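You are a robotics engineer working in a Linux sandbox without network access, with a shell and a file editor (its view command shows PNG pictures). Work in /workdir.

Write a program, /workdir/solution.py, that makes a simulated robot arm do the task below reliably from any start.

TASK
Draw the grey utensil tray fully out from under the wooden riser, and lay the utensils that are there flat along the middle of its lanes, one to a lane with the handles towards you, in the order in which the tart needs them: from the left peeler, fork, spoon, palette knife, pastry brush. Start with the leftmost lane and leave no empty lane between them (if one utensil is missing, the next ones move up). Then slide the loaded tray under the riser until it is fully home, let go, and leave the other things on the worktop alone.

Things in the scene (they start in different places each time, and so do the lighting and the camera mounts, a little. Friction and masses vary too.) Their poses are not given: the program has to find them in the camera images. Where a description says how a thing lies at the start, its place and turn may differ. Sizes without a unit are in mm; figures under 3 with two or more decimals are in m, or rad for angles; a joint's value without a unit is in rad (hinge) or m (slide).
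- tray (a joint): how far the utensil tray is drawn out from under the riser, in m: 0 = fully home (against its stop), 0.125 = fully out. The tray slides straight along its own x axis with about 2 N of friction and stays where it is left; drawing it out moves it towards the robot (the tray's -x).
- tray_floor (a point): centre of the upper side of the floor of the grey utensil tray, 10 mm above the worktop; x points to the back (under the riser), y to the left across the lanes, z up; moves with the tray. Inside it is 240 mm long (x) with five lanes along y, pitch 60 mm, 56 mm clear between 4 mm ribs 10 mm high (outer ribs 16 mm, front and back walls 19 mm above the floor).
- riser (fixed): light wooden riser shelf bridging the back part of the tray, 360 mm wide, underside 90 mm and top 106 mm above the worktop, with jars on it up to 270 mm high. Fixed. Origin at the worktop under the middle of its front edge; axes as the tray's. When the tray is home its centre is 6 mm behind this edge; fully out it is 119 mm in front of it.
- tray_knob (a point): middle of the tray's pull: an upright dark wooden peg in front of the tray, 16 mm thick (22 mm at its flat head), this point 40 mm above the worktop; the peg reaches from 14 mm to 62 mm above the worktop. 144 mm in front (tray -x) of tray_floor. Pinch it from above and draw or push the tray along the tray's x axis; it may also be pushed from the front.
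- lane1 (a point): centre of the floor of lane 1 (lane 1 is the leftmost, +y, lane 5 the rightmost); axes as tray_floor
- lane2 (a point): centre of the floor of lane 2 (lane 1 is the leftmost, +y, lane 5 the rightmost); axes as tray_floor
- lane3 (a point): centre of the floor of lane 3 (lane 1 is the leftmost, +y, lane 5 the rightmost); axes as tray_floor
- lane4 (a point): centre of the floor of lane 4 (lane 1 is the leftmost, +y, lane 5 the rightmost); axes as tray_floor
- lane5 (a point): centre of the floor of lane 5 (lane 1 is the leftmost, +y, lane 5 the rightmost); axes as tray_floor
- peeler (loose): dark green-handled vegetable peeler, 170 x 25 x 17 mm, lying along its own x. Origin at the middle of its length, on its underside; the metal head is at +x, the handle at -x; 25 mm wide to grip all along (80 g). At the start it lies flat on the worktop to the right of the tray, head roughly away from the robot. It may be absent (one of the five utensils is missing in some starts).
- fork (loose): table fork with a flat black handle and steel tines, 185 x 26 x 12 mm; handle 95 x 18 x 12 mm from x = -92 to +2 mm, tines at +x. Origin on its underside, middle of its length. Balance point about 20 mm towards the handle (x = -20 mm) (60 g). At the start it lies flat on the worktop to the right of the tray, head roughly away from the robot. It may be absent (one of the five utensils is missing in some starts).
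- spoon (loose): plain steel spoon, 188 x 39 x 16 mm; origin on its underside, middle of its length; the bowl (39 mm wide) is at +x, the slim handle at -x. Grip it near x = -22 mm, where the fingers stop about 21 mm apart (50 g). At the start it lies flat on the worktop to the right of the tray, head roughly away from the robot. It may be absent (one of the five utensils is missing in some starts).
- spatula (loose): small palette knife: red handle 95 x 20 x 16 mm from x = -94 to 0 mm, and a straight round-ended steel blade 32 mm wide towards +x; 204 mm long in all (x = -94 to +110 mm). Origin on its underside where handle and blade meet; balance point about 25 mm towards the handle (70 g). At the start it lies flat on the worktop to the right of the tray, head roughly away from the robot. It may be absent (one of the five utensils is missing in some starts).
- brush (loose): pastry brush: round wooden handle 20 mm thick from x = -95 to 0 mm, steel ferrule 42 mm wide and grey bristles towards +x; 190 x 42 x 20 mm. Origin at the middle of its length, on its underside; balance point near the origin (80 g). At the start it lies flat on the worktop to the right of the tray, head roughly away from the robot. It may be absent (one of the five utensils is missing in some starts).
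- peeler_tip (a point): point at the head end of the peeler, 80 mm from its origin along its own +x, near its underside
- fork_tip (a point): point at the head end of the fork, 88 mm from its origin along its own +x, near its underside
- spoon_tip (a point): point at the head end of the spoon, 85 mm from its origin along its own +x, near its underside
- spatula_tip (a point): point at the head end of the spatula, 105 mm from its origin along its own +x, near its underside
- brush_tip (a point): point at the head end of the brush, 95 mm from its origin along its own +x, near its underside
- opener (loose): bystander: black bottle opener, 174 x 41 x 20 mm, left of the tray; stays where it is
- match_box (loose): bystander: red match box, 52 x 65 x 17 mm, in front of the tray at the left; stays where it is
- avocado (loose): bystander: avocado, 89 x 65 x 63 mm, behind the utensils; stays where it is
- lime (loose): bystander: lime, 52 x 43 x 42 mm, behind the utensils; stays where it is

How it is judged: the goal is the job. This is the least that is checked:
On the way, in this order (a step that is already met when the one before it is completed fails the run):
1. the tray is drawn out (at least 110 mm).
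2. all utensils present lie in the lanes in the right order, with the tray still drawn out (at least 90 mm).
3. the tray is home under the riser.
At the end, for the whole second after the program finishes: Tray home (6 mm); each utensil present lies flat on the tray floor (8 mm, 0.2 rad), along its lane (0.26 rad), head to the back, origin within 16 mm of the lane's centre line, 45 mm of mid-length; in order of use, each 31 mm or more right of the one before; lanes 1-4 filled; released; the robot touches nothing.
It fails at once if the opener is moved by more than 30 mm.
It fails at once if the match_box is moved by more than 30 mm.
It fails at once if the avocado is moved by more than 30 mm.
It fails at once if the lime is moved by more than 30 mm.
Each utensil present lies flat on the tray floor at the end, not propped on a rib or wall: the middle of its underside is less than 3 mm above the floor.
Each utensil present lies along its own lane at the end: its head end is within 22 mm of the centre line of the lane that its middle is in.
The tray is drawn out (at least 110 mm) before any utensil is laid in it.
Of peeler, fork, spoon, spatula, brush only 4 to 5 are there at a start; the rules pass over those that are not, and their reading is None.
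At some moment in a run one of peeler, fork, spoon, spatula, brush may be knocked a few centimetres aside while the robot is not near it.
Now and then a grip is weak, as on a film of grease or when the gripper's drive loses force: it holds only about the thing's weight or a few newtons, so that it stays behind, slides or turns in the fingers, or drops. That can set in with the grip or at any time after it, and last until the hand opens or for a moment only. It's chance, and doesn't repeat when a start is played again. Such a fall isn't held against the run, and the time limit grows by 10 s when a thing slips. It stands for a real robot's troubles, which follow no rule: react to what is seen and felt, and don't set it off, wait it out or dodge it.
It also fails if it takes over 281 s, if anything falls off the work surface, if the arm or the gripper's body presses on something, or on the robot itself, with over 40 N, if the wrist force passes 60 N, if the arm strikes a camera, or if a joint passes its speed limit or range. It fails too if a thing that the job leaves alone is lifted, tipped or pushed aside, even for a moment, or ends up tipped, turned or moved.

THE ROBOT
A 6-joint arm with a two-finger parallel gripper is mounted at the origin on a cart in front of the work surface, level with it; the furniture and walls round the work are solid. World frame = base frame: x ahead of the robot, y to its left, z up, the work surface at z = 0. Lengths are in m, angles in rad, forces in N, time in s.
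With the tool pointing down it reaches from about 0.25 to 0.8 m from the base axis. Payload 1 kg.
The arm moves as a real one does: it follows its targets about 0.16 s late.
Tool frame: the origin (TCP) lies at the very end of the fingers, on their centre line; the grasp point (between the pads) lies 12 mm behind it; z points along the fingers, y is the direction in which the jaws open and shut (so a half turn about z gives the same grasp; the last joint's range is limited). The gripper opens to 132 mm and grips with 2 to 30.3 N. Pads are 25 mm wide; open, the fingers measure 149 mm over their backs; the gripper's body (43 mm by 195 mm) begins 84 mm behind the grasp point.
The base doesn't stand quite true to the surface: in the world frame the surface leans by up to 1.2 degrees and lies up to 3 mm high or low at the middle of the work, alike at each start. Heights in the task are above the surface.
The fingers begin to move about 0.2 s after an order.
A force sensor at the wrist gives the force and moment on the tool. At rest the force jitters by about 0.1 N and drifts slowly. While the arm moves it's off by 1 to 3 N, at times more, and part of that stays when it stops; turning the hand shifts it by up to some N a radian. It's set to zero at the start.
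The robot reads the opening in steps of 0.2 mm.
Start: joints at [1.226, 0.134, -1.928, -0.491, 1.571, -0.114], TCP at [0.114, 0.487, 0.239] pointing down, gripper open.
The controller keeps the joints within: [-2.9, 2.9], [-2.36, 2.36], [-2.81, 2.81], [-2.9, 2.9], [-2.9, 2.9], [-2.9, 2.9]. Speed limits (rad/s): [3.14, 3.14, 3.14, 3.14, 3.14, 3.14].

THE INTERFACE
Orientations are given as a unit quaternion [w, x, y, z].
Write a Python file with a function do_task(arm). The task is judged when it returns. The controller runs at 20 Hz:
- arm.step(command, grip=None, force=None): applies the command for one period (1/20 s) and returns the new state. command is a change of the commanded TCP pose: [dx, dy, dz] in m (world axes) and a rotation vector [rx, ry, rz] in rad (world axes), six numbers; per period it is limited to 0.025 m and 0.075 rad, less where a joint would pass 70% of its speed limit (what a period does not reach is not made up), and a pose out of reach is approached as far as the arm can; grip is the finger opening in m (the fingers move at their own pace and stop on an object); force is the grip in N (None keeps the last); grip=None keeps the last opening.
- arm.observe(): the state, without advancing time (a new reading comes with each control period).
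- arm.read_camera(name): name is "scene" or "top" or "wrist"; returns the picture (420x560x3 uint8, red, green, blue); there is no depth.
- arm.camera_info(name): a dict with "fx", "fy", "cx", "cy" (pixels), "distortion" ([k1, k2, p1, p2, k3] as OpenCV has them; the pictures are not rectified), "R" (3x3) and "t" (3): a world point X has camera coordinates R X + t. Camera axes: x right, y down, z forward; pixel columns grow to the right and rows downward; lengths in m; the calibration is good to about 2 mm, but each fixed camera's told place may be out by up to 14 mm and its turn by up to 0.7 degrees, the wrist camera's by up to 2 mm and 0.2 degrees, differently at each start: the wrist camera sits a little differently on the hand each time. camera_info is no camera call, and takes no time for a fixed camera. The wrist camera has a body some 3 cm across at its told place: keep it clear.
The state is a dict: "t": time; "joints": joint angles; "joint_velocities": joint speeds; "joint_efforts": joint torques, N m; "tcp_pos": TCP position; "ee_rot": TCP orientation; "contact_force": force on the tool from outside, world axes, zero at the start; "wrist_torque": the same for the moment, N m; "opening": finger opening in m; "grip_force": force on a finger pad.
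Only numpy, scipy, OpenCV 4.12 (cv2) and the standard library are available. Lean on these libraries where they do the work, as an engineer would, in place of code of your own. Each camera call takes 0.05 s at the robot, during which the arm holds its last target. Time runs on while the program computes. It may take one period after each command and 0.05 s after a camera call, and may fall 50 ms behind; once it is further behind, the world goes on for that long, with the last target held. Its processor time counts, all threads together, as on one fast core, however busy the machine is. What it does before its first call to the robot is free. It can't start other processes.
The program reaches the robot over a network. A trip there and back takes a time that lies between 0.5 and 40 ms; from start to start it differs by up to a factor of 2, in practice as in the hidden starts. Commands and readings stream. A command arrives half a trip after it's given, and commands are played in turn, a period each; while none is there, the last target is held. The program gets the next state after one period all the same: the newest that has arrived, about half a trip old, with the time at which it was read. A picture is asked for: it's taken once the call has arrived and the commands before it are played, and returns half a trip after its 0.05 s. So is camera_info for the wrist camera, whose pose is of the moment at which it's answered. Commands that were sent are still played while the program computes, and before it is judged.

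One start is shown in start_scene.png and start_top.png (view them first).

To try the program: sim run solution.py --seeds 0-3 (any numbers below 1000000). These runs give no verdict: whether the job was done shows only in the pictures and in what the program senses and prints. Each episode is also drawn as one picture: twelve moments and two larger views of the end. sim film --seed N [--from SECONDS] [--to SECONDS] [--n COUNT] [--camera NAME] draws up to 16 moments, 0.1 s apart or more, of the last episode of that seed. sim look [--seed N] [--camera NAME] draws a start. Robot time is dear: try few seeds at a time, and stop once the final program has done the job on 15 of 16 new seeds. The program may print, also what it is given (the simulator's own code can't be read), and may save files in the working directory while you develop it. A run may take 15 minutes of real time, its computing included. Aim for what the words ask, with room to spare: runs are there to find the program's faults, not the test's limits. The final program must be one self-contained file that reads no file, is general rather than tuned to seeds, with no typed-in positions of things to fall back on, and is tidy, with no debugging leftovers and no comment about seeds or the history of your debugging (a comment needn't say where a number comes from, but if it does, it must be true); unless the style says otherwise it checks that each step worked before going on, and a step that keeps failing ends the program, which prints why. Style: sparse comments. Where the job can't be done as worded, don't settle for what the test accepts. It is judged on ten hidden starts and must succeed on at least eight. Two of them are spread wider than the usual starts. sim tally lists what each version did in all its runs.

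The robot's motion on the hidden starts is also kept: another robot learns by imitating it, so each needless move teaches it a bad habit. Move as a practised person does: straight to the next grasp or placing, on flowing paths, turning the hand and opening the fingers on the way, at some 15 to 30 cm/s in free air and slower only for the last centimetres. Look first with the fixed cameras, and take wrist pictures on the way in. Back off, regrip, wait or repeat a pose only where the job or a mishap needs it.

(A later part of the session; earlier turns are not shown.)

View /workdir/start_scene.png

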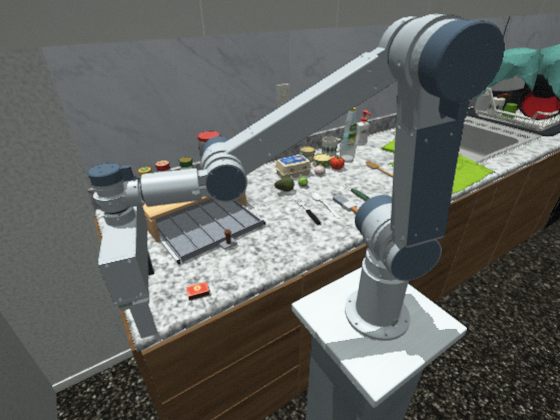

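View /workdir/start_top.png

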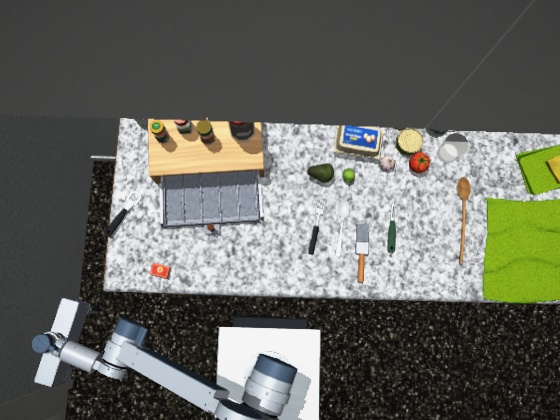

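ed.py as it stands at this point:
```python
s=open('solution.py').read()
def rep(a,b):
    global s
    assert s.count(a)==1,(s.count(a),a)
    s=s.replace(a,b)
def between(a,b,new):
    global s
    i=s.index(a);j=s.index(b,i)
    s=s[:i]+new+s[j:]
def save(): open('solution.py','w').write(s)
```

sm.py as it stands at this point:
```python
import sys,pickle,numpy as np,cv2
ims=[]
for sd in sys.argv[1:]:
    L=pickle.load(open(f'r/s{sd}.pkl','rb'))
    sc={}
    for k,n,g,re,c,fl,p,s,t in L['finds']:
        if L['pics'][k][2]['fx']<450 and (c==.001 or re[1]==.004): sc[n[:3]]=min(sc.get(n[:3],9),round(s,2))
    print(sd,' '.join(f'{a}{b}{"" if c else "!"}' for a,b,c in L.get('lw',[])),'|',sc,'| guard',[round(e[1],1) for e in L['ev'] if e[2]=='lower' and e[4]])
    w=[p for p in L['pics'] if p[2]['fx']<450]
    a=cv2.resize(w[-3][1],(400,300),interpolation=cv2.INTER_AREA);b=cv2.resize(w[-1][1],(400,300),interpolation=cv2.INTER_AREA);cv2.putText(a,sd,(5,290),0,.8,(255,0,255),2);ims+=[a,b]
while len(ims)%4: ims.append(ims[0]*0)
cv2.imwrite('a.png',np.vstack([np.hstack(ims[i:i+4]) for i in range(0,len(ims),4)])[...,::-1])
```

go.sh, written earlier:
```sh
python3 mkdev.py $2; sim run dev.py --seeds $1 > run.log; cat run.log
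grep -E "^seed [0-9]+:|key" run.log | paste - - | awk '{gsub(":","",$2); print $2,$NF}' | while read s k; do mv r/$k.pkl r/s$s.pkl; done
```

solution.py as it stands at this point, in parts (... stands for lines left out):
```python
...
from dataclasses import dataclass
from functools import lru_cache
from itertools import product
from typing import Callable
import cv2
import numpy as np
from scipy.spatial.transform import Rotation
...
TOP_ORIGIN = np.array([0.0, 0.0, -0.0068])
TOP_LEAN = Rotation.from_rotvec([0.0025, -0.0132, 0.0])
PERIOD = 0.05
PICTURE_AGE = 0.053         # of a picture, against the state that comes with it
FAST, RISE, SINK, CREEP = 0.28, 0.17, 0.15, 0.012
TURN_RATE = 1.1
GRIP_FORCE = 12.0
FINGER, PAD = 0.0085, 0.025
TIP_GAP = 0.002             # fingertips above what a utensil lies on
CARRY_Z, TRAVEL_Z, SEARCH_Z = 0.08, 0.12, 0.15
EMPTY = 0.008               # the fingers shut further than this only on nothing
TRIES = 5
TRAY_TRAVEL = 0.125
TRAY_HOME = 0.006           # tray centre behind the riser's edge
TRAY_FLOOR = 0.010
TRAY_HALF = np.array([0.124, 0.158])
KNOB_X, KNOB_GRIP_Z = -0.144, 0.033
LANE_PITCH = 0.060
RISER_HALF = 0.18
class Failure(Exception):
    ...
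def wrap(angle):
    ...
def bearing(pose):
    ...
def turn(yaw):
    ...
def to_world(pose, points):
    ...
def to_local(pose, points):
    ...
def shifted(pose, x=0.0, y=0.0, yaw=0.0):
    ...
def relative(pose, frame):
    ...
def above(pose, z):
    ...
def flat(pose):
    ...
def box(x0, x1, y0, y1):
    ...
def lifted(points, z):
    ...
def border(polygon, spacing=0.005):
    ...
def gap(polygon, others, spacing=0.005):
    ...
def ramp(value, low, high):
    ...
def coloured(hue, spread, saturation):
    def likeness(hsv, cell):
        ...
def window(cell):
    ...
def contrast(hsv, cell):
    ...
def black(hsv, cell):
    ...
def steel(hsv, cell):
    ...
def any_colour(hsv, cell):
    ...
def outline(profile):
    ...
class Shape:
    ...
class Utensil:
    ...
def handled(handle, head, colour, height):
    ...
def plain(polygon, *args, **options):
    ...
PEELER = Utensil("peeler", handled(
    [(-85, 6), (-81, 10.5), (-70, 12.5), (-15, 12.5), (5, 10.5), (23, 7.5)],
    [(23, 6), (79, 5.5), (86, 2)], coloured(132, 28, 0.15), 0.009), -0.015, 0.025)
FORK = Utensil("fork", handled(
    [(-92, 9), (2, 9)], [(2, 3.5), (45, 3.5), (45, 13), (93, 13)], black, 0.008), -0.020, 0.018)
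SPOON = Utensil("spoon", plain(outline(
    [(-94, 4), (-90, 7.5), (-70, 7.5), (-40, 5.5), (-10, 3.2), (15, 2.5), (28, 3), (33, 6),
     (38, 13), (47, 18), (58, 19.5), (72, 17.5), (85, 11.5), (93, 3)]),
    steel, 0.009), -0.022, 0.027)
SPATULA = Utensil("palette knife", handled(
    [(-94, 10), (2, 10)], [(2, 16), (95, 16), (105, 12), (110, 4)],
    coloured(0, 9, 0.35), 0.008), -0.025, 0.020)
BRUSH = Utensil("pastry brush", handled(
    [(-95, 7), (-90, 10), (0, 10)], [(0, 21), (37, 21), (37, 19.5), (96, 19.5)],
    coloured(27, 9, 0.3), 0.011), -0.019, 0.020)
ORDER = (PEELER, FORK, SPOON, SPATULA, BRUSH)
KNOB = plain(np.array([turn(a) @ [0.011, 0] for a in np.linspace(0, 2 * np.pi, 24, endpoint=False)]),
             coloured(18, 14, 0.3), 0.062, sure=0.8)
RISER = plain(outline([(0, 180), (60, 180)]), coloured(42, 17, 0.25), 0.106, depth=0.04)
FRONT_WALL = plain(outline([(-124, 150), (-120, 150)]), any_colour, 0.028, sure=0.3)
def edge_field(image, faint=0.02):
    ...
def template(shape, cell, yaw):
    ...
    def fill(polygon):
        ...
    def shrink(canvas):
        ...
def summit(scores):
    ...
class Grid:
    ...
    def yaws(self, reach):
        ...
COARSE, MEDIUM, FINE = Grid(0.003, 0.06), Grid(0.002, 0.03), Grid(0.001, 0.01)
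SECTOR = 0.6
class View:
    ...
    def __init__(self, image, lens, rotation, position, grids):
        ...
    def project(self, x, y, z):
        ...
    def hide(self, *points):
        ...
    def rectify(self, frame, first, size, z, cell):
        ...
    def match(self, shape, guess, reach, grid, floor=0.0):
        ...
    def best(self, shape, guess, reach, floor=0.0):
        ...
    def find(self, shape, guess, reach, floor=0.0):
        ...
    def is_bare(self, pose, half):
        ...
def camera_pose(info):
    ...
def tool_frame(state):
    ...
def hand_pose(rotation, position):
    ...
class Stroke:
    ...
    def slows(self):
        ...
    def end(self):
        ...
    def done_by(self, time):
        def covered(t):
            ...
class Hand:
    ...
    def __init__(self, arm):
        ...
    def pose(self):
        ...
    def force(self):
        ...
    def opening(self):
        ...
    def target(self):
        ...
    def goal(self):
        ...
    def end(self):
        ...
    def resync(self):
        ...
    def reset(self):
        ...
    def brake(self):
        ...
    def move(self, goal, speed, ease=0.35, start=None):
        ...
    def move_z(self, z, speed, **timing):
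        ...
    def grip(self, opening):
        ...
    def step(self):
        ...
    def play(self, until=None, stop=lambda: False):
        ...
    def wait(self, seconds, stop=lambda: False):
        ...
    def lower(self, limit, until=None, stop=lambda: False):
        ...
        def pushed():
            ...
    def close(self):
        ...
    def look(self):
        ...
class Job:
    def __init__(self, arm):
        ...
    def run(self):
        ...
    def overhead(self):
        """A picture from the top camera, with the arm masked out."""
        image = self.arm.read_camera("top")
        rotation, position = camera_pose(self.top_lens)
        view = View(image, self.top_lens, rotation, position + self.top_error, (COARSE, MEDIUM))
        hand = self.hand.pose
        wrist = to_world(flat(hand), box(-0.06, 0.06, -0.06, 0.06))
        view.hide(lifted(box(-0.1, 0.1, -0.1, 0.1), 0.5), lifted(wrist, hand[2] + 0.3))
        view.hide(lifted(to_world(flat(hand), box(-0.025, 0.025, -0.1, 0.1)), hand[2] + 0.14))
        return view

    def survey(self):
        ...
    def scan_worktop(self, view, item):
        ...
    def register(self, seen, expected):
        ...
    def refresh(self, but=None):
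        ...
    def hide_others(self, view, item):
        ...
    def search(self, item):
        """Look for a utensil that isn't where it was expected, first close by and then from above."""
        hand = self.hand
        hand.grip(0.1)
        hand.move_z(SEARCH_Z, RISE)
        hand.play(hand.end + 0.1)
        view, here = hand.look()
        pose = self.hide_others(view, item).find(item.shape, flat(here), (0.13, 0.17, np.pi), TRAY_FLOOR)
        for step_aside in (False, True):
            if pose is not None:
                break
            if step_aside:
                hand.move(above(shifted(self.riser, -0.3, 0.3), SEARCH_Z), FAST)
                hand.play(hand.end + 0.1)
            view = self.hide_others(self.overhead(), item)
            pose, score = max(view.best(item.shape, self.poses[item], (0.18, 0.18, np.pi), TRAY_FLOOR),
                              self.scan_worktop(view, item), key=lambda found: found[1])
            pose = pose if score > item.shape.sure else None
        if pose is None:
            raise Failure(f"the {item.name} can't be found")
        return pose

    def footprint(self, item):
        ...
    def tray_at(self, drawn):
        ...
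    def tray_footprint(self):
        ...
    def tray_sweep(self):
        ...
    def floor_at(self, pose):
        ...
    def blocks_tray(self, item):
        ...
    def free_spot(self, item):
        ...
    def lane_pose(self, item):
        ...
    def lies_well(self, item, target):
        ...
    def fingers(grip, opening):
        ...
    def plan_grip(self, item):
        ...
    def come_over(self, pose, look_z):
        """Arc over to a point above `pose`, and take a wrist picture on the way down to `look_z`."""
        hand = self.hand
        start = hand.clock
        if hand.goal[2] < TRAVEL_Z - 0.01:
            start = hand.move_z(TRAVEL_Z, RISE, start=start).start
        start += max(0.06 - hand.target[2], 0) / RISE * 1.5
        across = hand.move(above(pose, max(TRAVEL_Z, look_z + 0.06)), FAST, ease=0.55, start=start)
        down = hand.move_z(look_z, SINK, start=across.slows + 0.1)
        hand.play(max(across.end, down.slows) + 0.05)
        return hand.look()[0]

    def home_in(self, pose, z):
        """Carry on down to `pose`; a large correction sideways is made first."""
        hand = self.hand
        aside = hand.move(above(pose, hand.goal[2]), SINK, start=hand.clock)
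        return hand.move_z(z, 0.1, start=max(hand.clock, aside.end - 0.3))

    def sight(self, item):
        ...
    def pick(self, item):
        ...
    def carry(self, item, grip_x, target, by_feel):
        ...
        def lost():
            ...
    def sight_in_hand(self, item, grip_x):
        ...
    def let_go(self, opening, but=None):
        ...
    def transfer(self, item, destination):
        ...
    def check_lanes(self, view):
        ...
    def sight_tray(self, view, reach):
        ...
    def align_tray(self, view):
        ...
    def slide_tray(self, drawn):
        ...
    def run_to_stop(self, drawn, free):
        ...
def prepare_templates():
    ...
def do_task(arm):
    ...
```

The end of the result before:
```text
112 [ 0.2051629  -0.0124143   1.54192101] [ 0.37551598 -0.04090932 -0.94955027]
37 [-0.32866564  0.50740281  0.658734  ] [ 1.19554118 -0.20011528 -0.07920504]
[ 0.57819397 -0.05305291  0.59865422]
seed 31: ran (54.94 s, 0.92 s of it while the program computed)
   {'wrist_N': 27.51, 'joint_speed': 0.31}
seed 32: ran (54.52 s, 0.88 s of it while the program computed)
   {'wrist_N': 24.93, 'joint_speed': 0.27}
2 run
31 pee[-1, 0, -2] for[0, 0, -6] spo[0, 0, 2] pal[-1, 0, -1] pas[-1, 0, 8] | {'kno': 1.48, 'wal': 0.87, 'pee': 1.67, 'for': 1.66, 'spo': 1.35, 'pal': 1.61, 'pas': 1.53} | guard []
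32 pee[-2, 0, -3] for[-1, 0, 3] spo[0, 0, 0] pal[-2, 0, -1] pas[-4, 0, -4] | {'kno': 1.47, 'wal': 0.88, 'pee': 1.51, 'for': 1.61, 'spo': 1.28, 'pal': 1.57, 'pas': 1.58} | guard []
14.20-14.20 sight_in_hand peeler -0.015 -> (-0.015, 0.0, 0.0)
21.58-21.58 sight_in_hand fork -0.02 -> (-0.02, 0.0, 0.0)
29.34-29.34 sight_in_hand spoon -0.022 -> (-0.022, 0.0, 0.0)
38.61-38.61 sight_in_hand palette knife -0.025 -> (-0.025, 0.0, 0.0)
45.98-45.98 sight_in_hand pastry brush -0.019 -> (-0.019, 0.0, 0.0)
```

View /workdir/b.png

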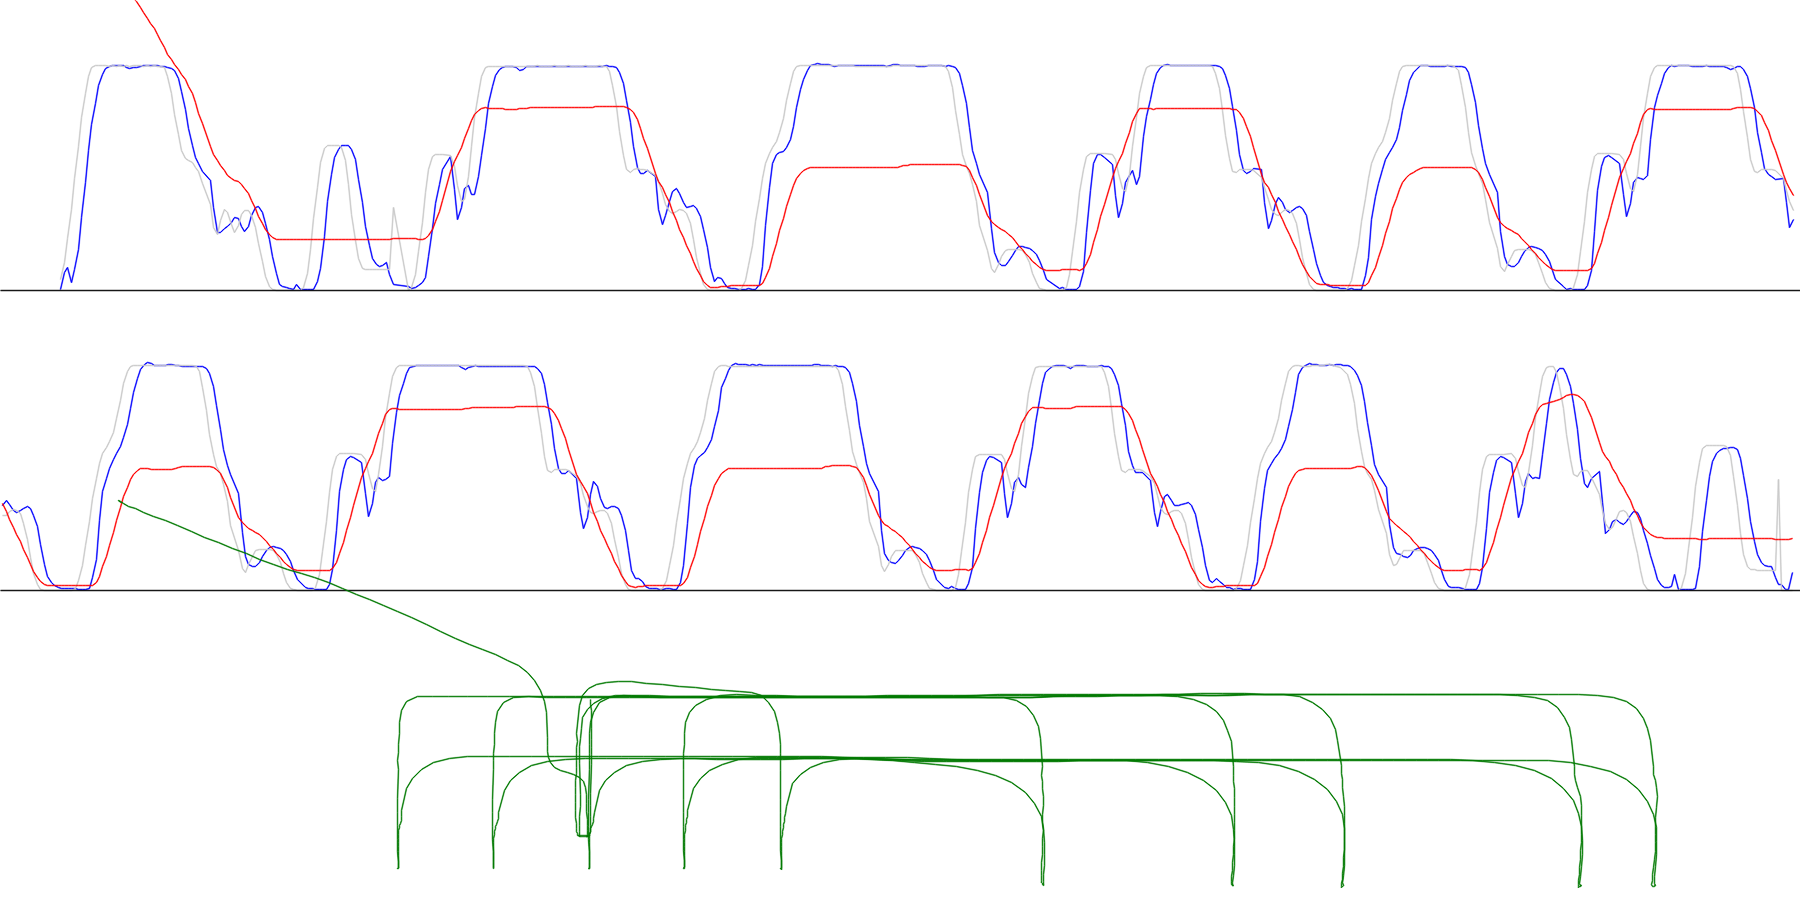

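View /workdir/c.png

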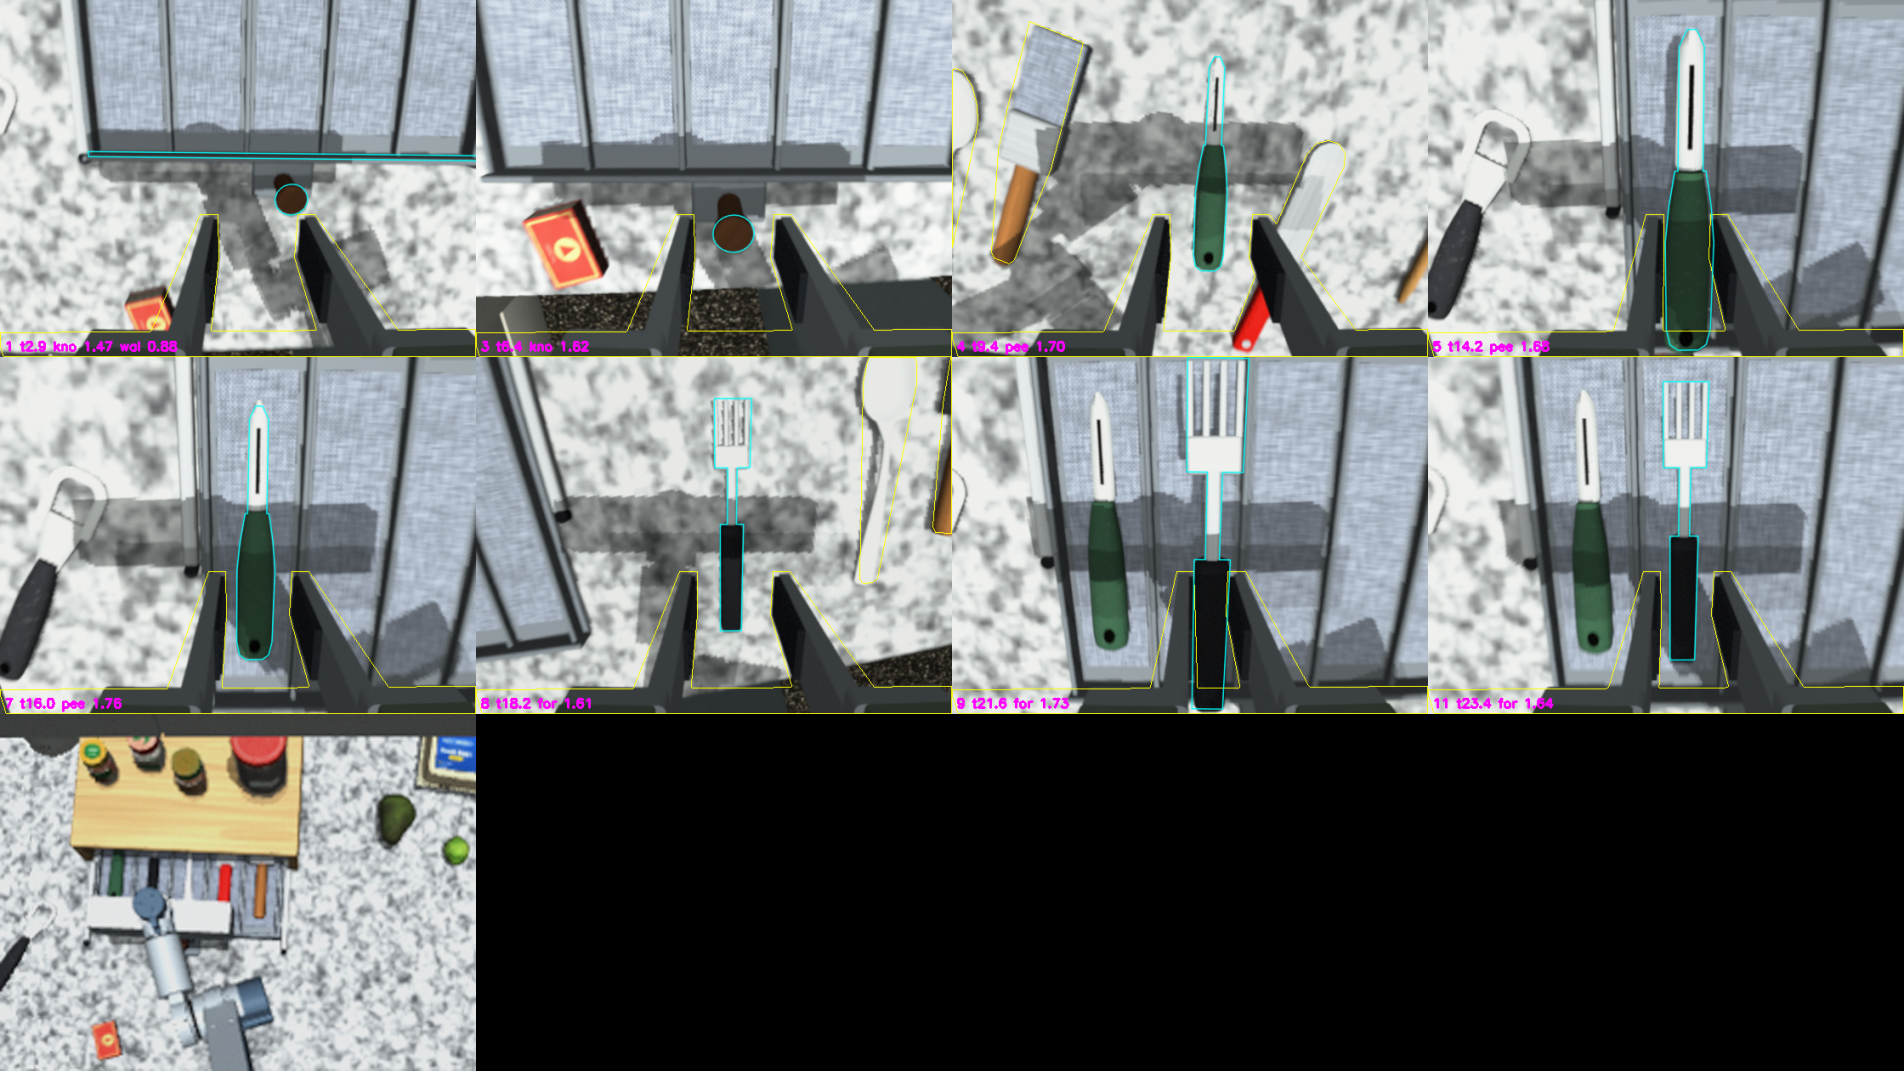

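```bash
cd /workdir; python3 - <<'E'
from ed import *
rep('''        hand = self.hand
        start = hand.clock
''','''        hand = self.hand
        if not self.registered:
            look_z += 0.04
        start = hand.clock
''')
rep("max(TRAVEL_Z, look_z + 0.06)","max(TRAVEL_Z, look_z + 0.05)")
rep('''        """Carry on down to `pose`; a large correction sideways is made first."""
        hand = self.hand
        aside = hand.move(above(pose, hand.goal[2]), SINK, start=hand.clock)
        return hand.move_z(z, 0.1, start=max(hand.clock, aside.end - 0.3))
''','''        """Carry on down to `pose`, with the correction sideways done before the last 3 cm."""
        hand = self.hand
        aside = hand.move(above(pose, hand.goal[2]), SINK, start=hand.clock)
        hand.move_z(z, 0.12, start=aside.end - 0.25 - max(hand.goal[2] - z - 0.03, 0) / 0.12)
''')
save()
E
cat > inj.py <<'E'
_rng=[None];_open=[0];_plan={}
_st2=Hand.step
def step2(self):
    if _plan.get('f') and _plan['f'](self):
        _plan['f']=None;_open[0]=_plan['n'];_plan['w']=self.opening+.006;print('INJ %.1f'%_now[0],_plan['what'],np.round(self.pose,3))
    if _open[0]>0:
        _open[0]-=1;o=self.order;self.order=_plan['w'];_st2(self);self.order=o
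    else: _st2(self)
Hand.step=step2
_carry=Job.carry;_rts=Job.run_to_stop;_done=set()
def rng(j):
    if _rng[0] is None: _rng[0]=np.random.default_rng(int(abs(j.top_lens['t'][1])*1e7))
    return _rng[0]
def carry(self,item,gx,target,bf):
    r=rng(self)
    if item not in _done and r.random()<.6:
        y0=self.hand.pose[1];y=target[1]-min(r.uniform(0.0,.33),.8*(target[1]-y0))
        _plan.update(f=lambda h:h.pose[1]>y-.05,n=5,what=item.name)
    _done.add(item)
    return _carry(self,item,gx,target,bf)
Job.carry=carry
def rts(self,drawn,free):
    if drawn not in _done and rng(self).random()<.5:
        t=_now[0]+rng(self).uniform(0,.7);_plan.update(f=lambda h:_now[0]>t,n=8,what='knob')
    _done.add(drawn)
    return _rts(self,drawn,free)
Job.run_to_stop=rts
E
bash go.sh 40-43 inj.py; python3 sm.py 40 41 42 43; sim tally | tail -2
```

View /workdir/a.png

```text
seed 40: ran (53.78 s, 0.82 s of it while the program computed)
   {'wrist_N': 21.6, 'joint_speed': 0.24}
    INJ 11.9 peeler [ 0.521  0.104  0.083 -0.064]
    lost hold of the peeler
    INJ 28.5 spoon [ 0.525  0.14   0.083 -0.112]
    lost hold of the spoon
    INJ 45.6 pastry brush [ 0.508 -0.02   0.081 -0.08 ]
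    lost hold of the pastry brush
seed 41: ran (92.09 s, 5.38 s of it while the program computed)
   {'wrist_N': 23.13, 'joint_speed': 0.3}
    INJ 5.1 knob [0.427 0.099 0.034 0.076]
    the tray didn't reach its stop
    lost hold of the peeler
    INJ 17.6 peeler [0.447 0.106 0.082 0.033]
    lost hold of the peeler
    INJ 32.5 fork [ 0.388 -0.153  0.08  -0.028]
    lost hold of the fork
    INJ 46.5 spoon [ 0.449 -0.145  0.062  0.1  ]
    lost hold of the spoon
    lost hold of the palette knife
    INJ 72.4 pastry brush [ 0.42  -0.253  0.081  0.108]
    lost hold of the pastry brush
    INJ 84.7 knob [0.359 0.094 0.034 0.076]
    the tray didn't reach its stop
seed 42: ran (85.22 s, 1.2 s of it while the program computed)
   {'wrist_N': 24.25, 'joint_speed': 0.27}
    INJ 31.3 palette knife [0.449 0.134 0.083 0.053]
    lost hold of the palette knife
    INJ 45.4 pastry brush [0.47  0.006 0.081 0.044]
    lost hold of the pastry brush
    the pastry brush doesn't lie right
    the spoon has left its lane
    INJ 78.3 knob [0.389 0.188 0.034 0.045]
    the tray didn't reach its stop
seed 43: ran (72.3 s, 1.06 s of it while the program computed)
   {'wrist_N': 27.41, 'joint_speed': 0.31}
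    INJ 21.6 fork [ 0.483 -0.126  0.081 -0.041]
    lost hold of the fork
    INJ 40.3 palette knife [ 0.409 -0.114  0.081  0.011]
    lost hold of the palette knife
    the spoon has left its lane
    lost hold of the spoon
    INJ 64.9 knob [0.384 0.147 0.034 0.08 ]
    the tray didn't reach its stop
4 run
40 pee[0, 0, 10] spo[-2, 1, -6] pal[-1, 0, -8] pas[-6, 1, 38] | {'kno': 1.46, 'wal': 0.87, 'pee': 0.09, 'spo': 1.24, 'pal': 1.59, 'pas': 0.57} | guard [21.3]
41 pee[-6, -15, -78]! pee[-2, -3, 15] for[0, 0, 6] spo[1, 0, 15] pal[-1, 0, 1] pas[0, 0, 8] | {'kno': 1.48, 'wal': 0.88, 'pee': 0.7, 'for': 0.19, 'spo': 0.27, 'pal': 1.56, 'pas': 0.32} | guard [26.5]
42 for[0, 0, -2] spo[0, 0, 0] pal[4, 6, 55]! pal[-1, 1, 12] pas[-8, -5, -65]! pas[2, 3, 62]! pas[0, -3, -50] spo[28, -11, 87]! spo[2, 4, 49] | {'kno': 1.38, 'wal': 0.87, 'for': 1.58, 'spo': 0.33, 'pal': 0.93, 'pas': 0.31} | guard [74.6]
43 pee[-1, 0, -1] for[0, 0, -2] spo[0, 0, -1] pal[-3, 0, 20] spo[21, -13, 60]! spo[28, -13, 68]! spo[2, 4, 46] | {'kno': 1.44, 'wal': 0.86, 'pee': 1.67, 'for': 0.36, 'spo': -0.05, 'pal': 0.33} | guard [61.3]
version 10, dev.py: 4 runs, on seeds 40-43; peak wrist force 27 N, highest fall 57 mm, largest shift of a thing to be left alone 0 mm
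The program as it stands hasn't run.
```

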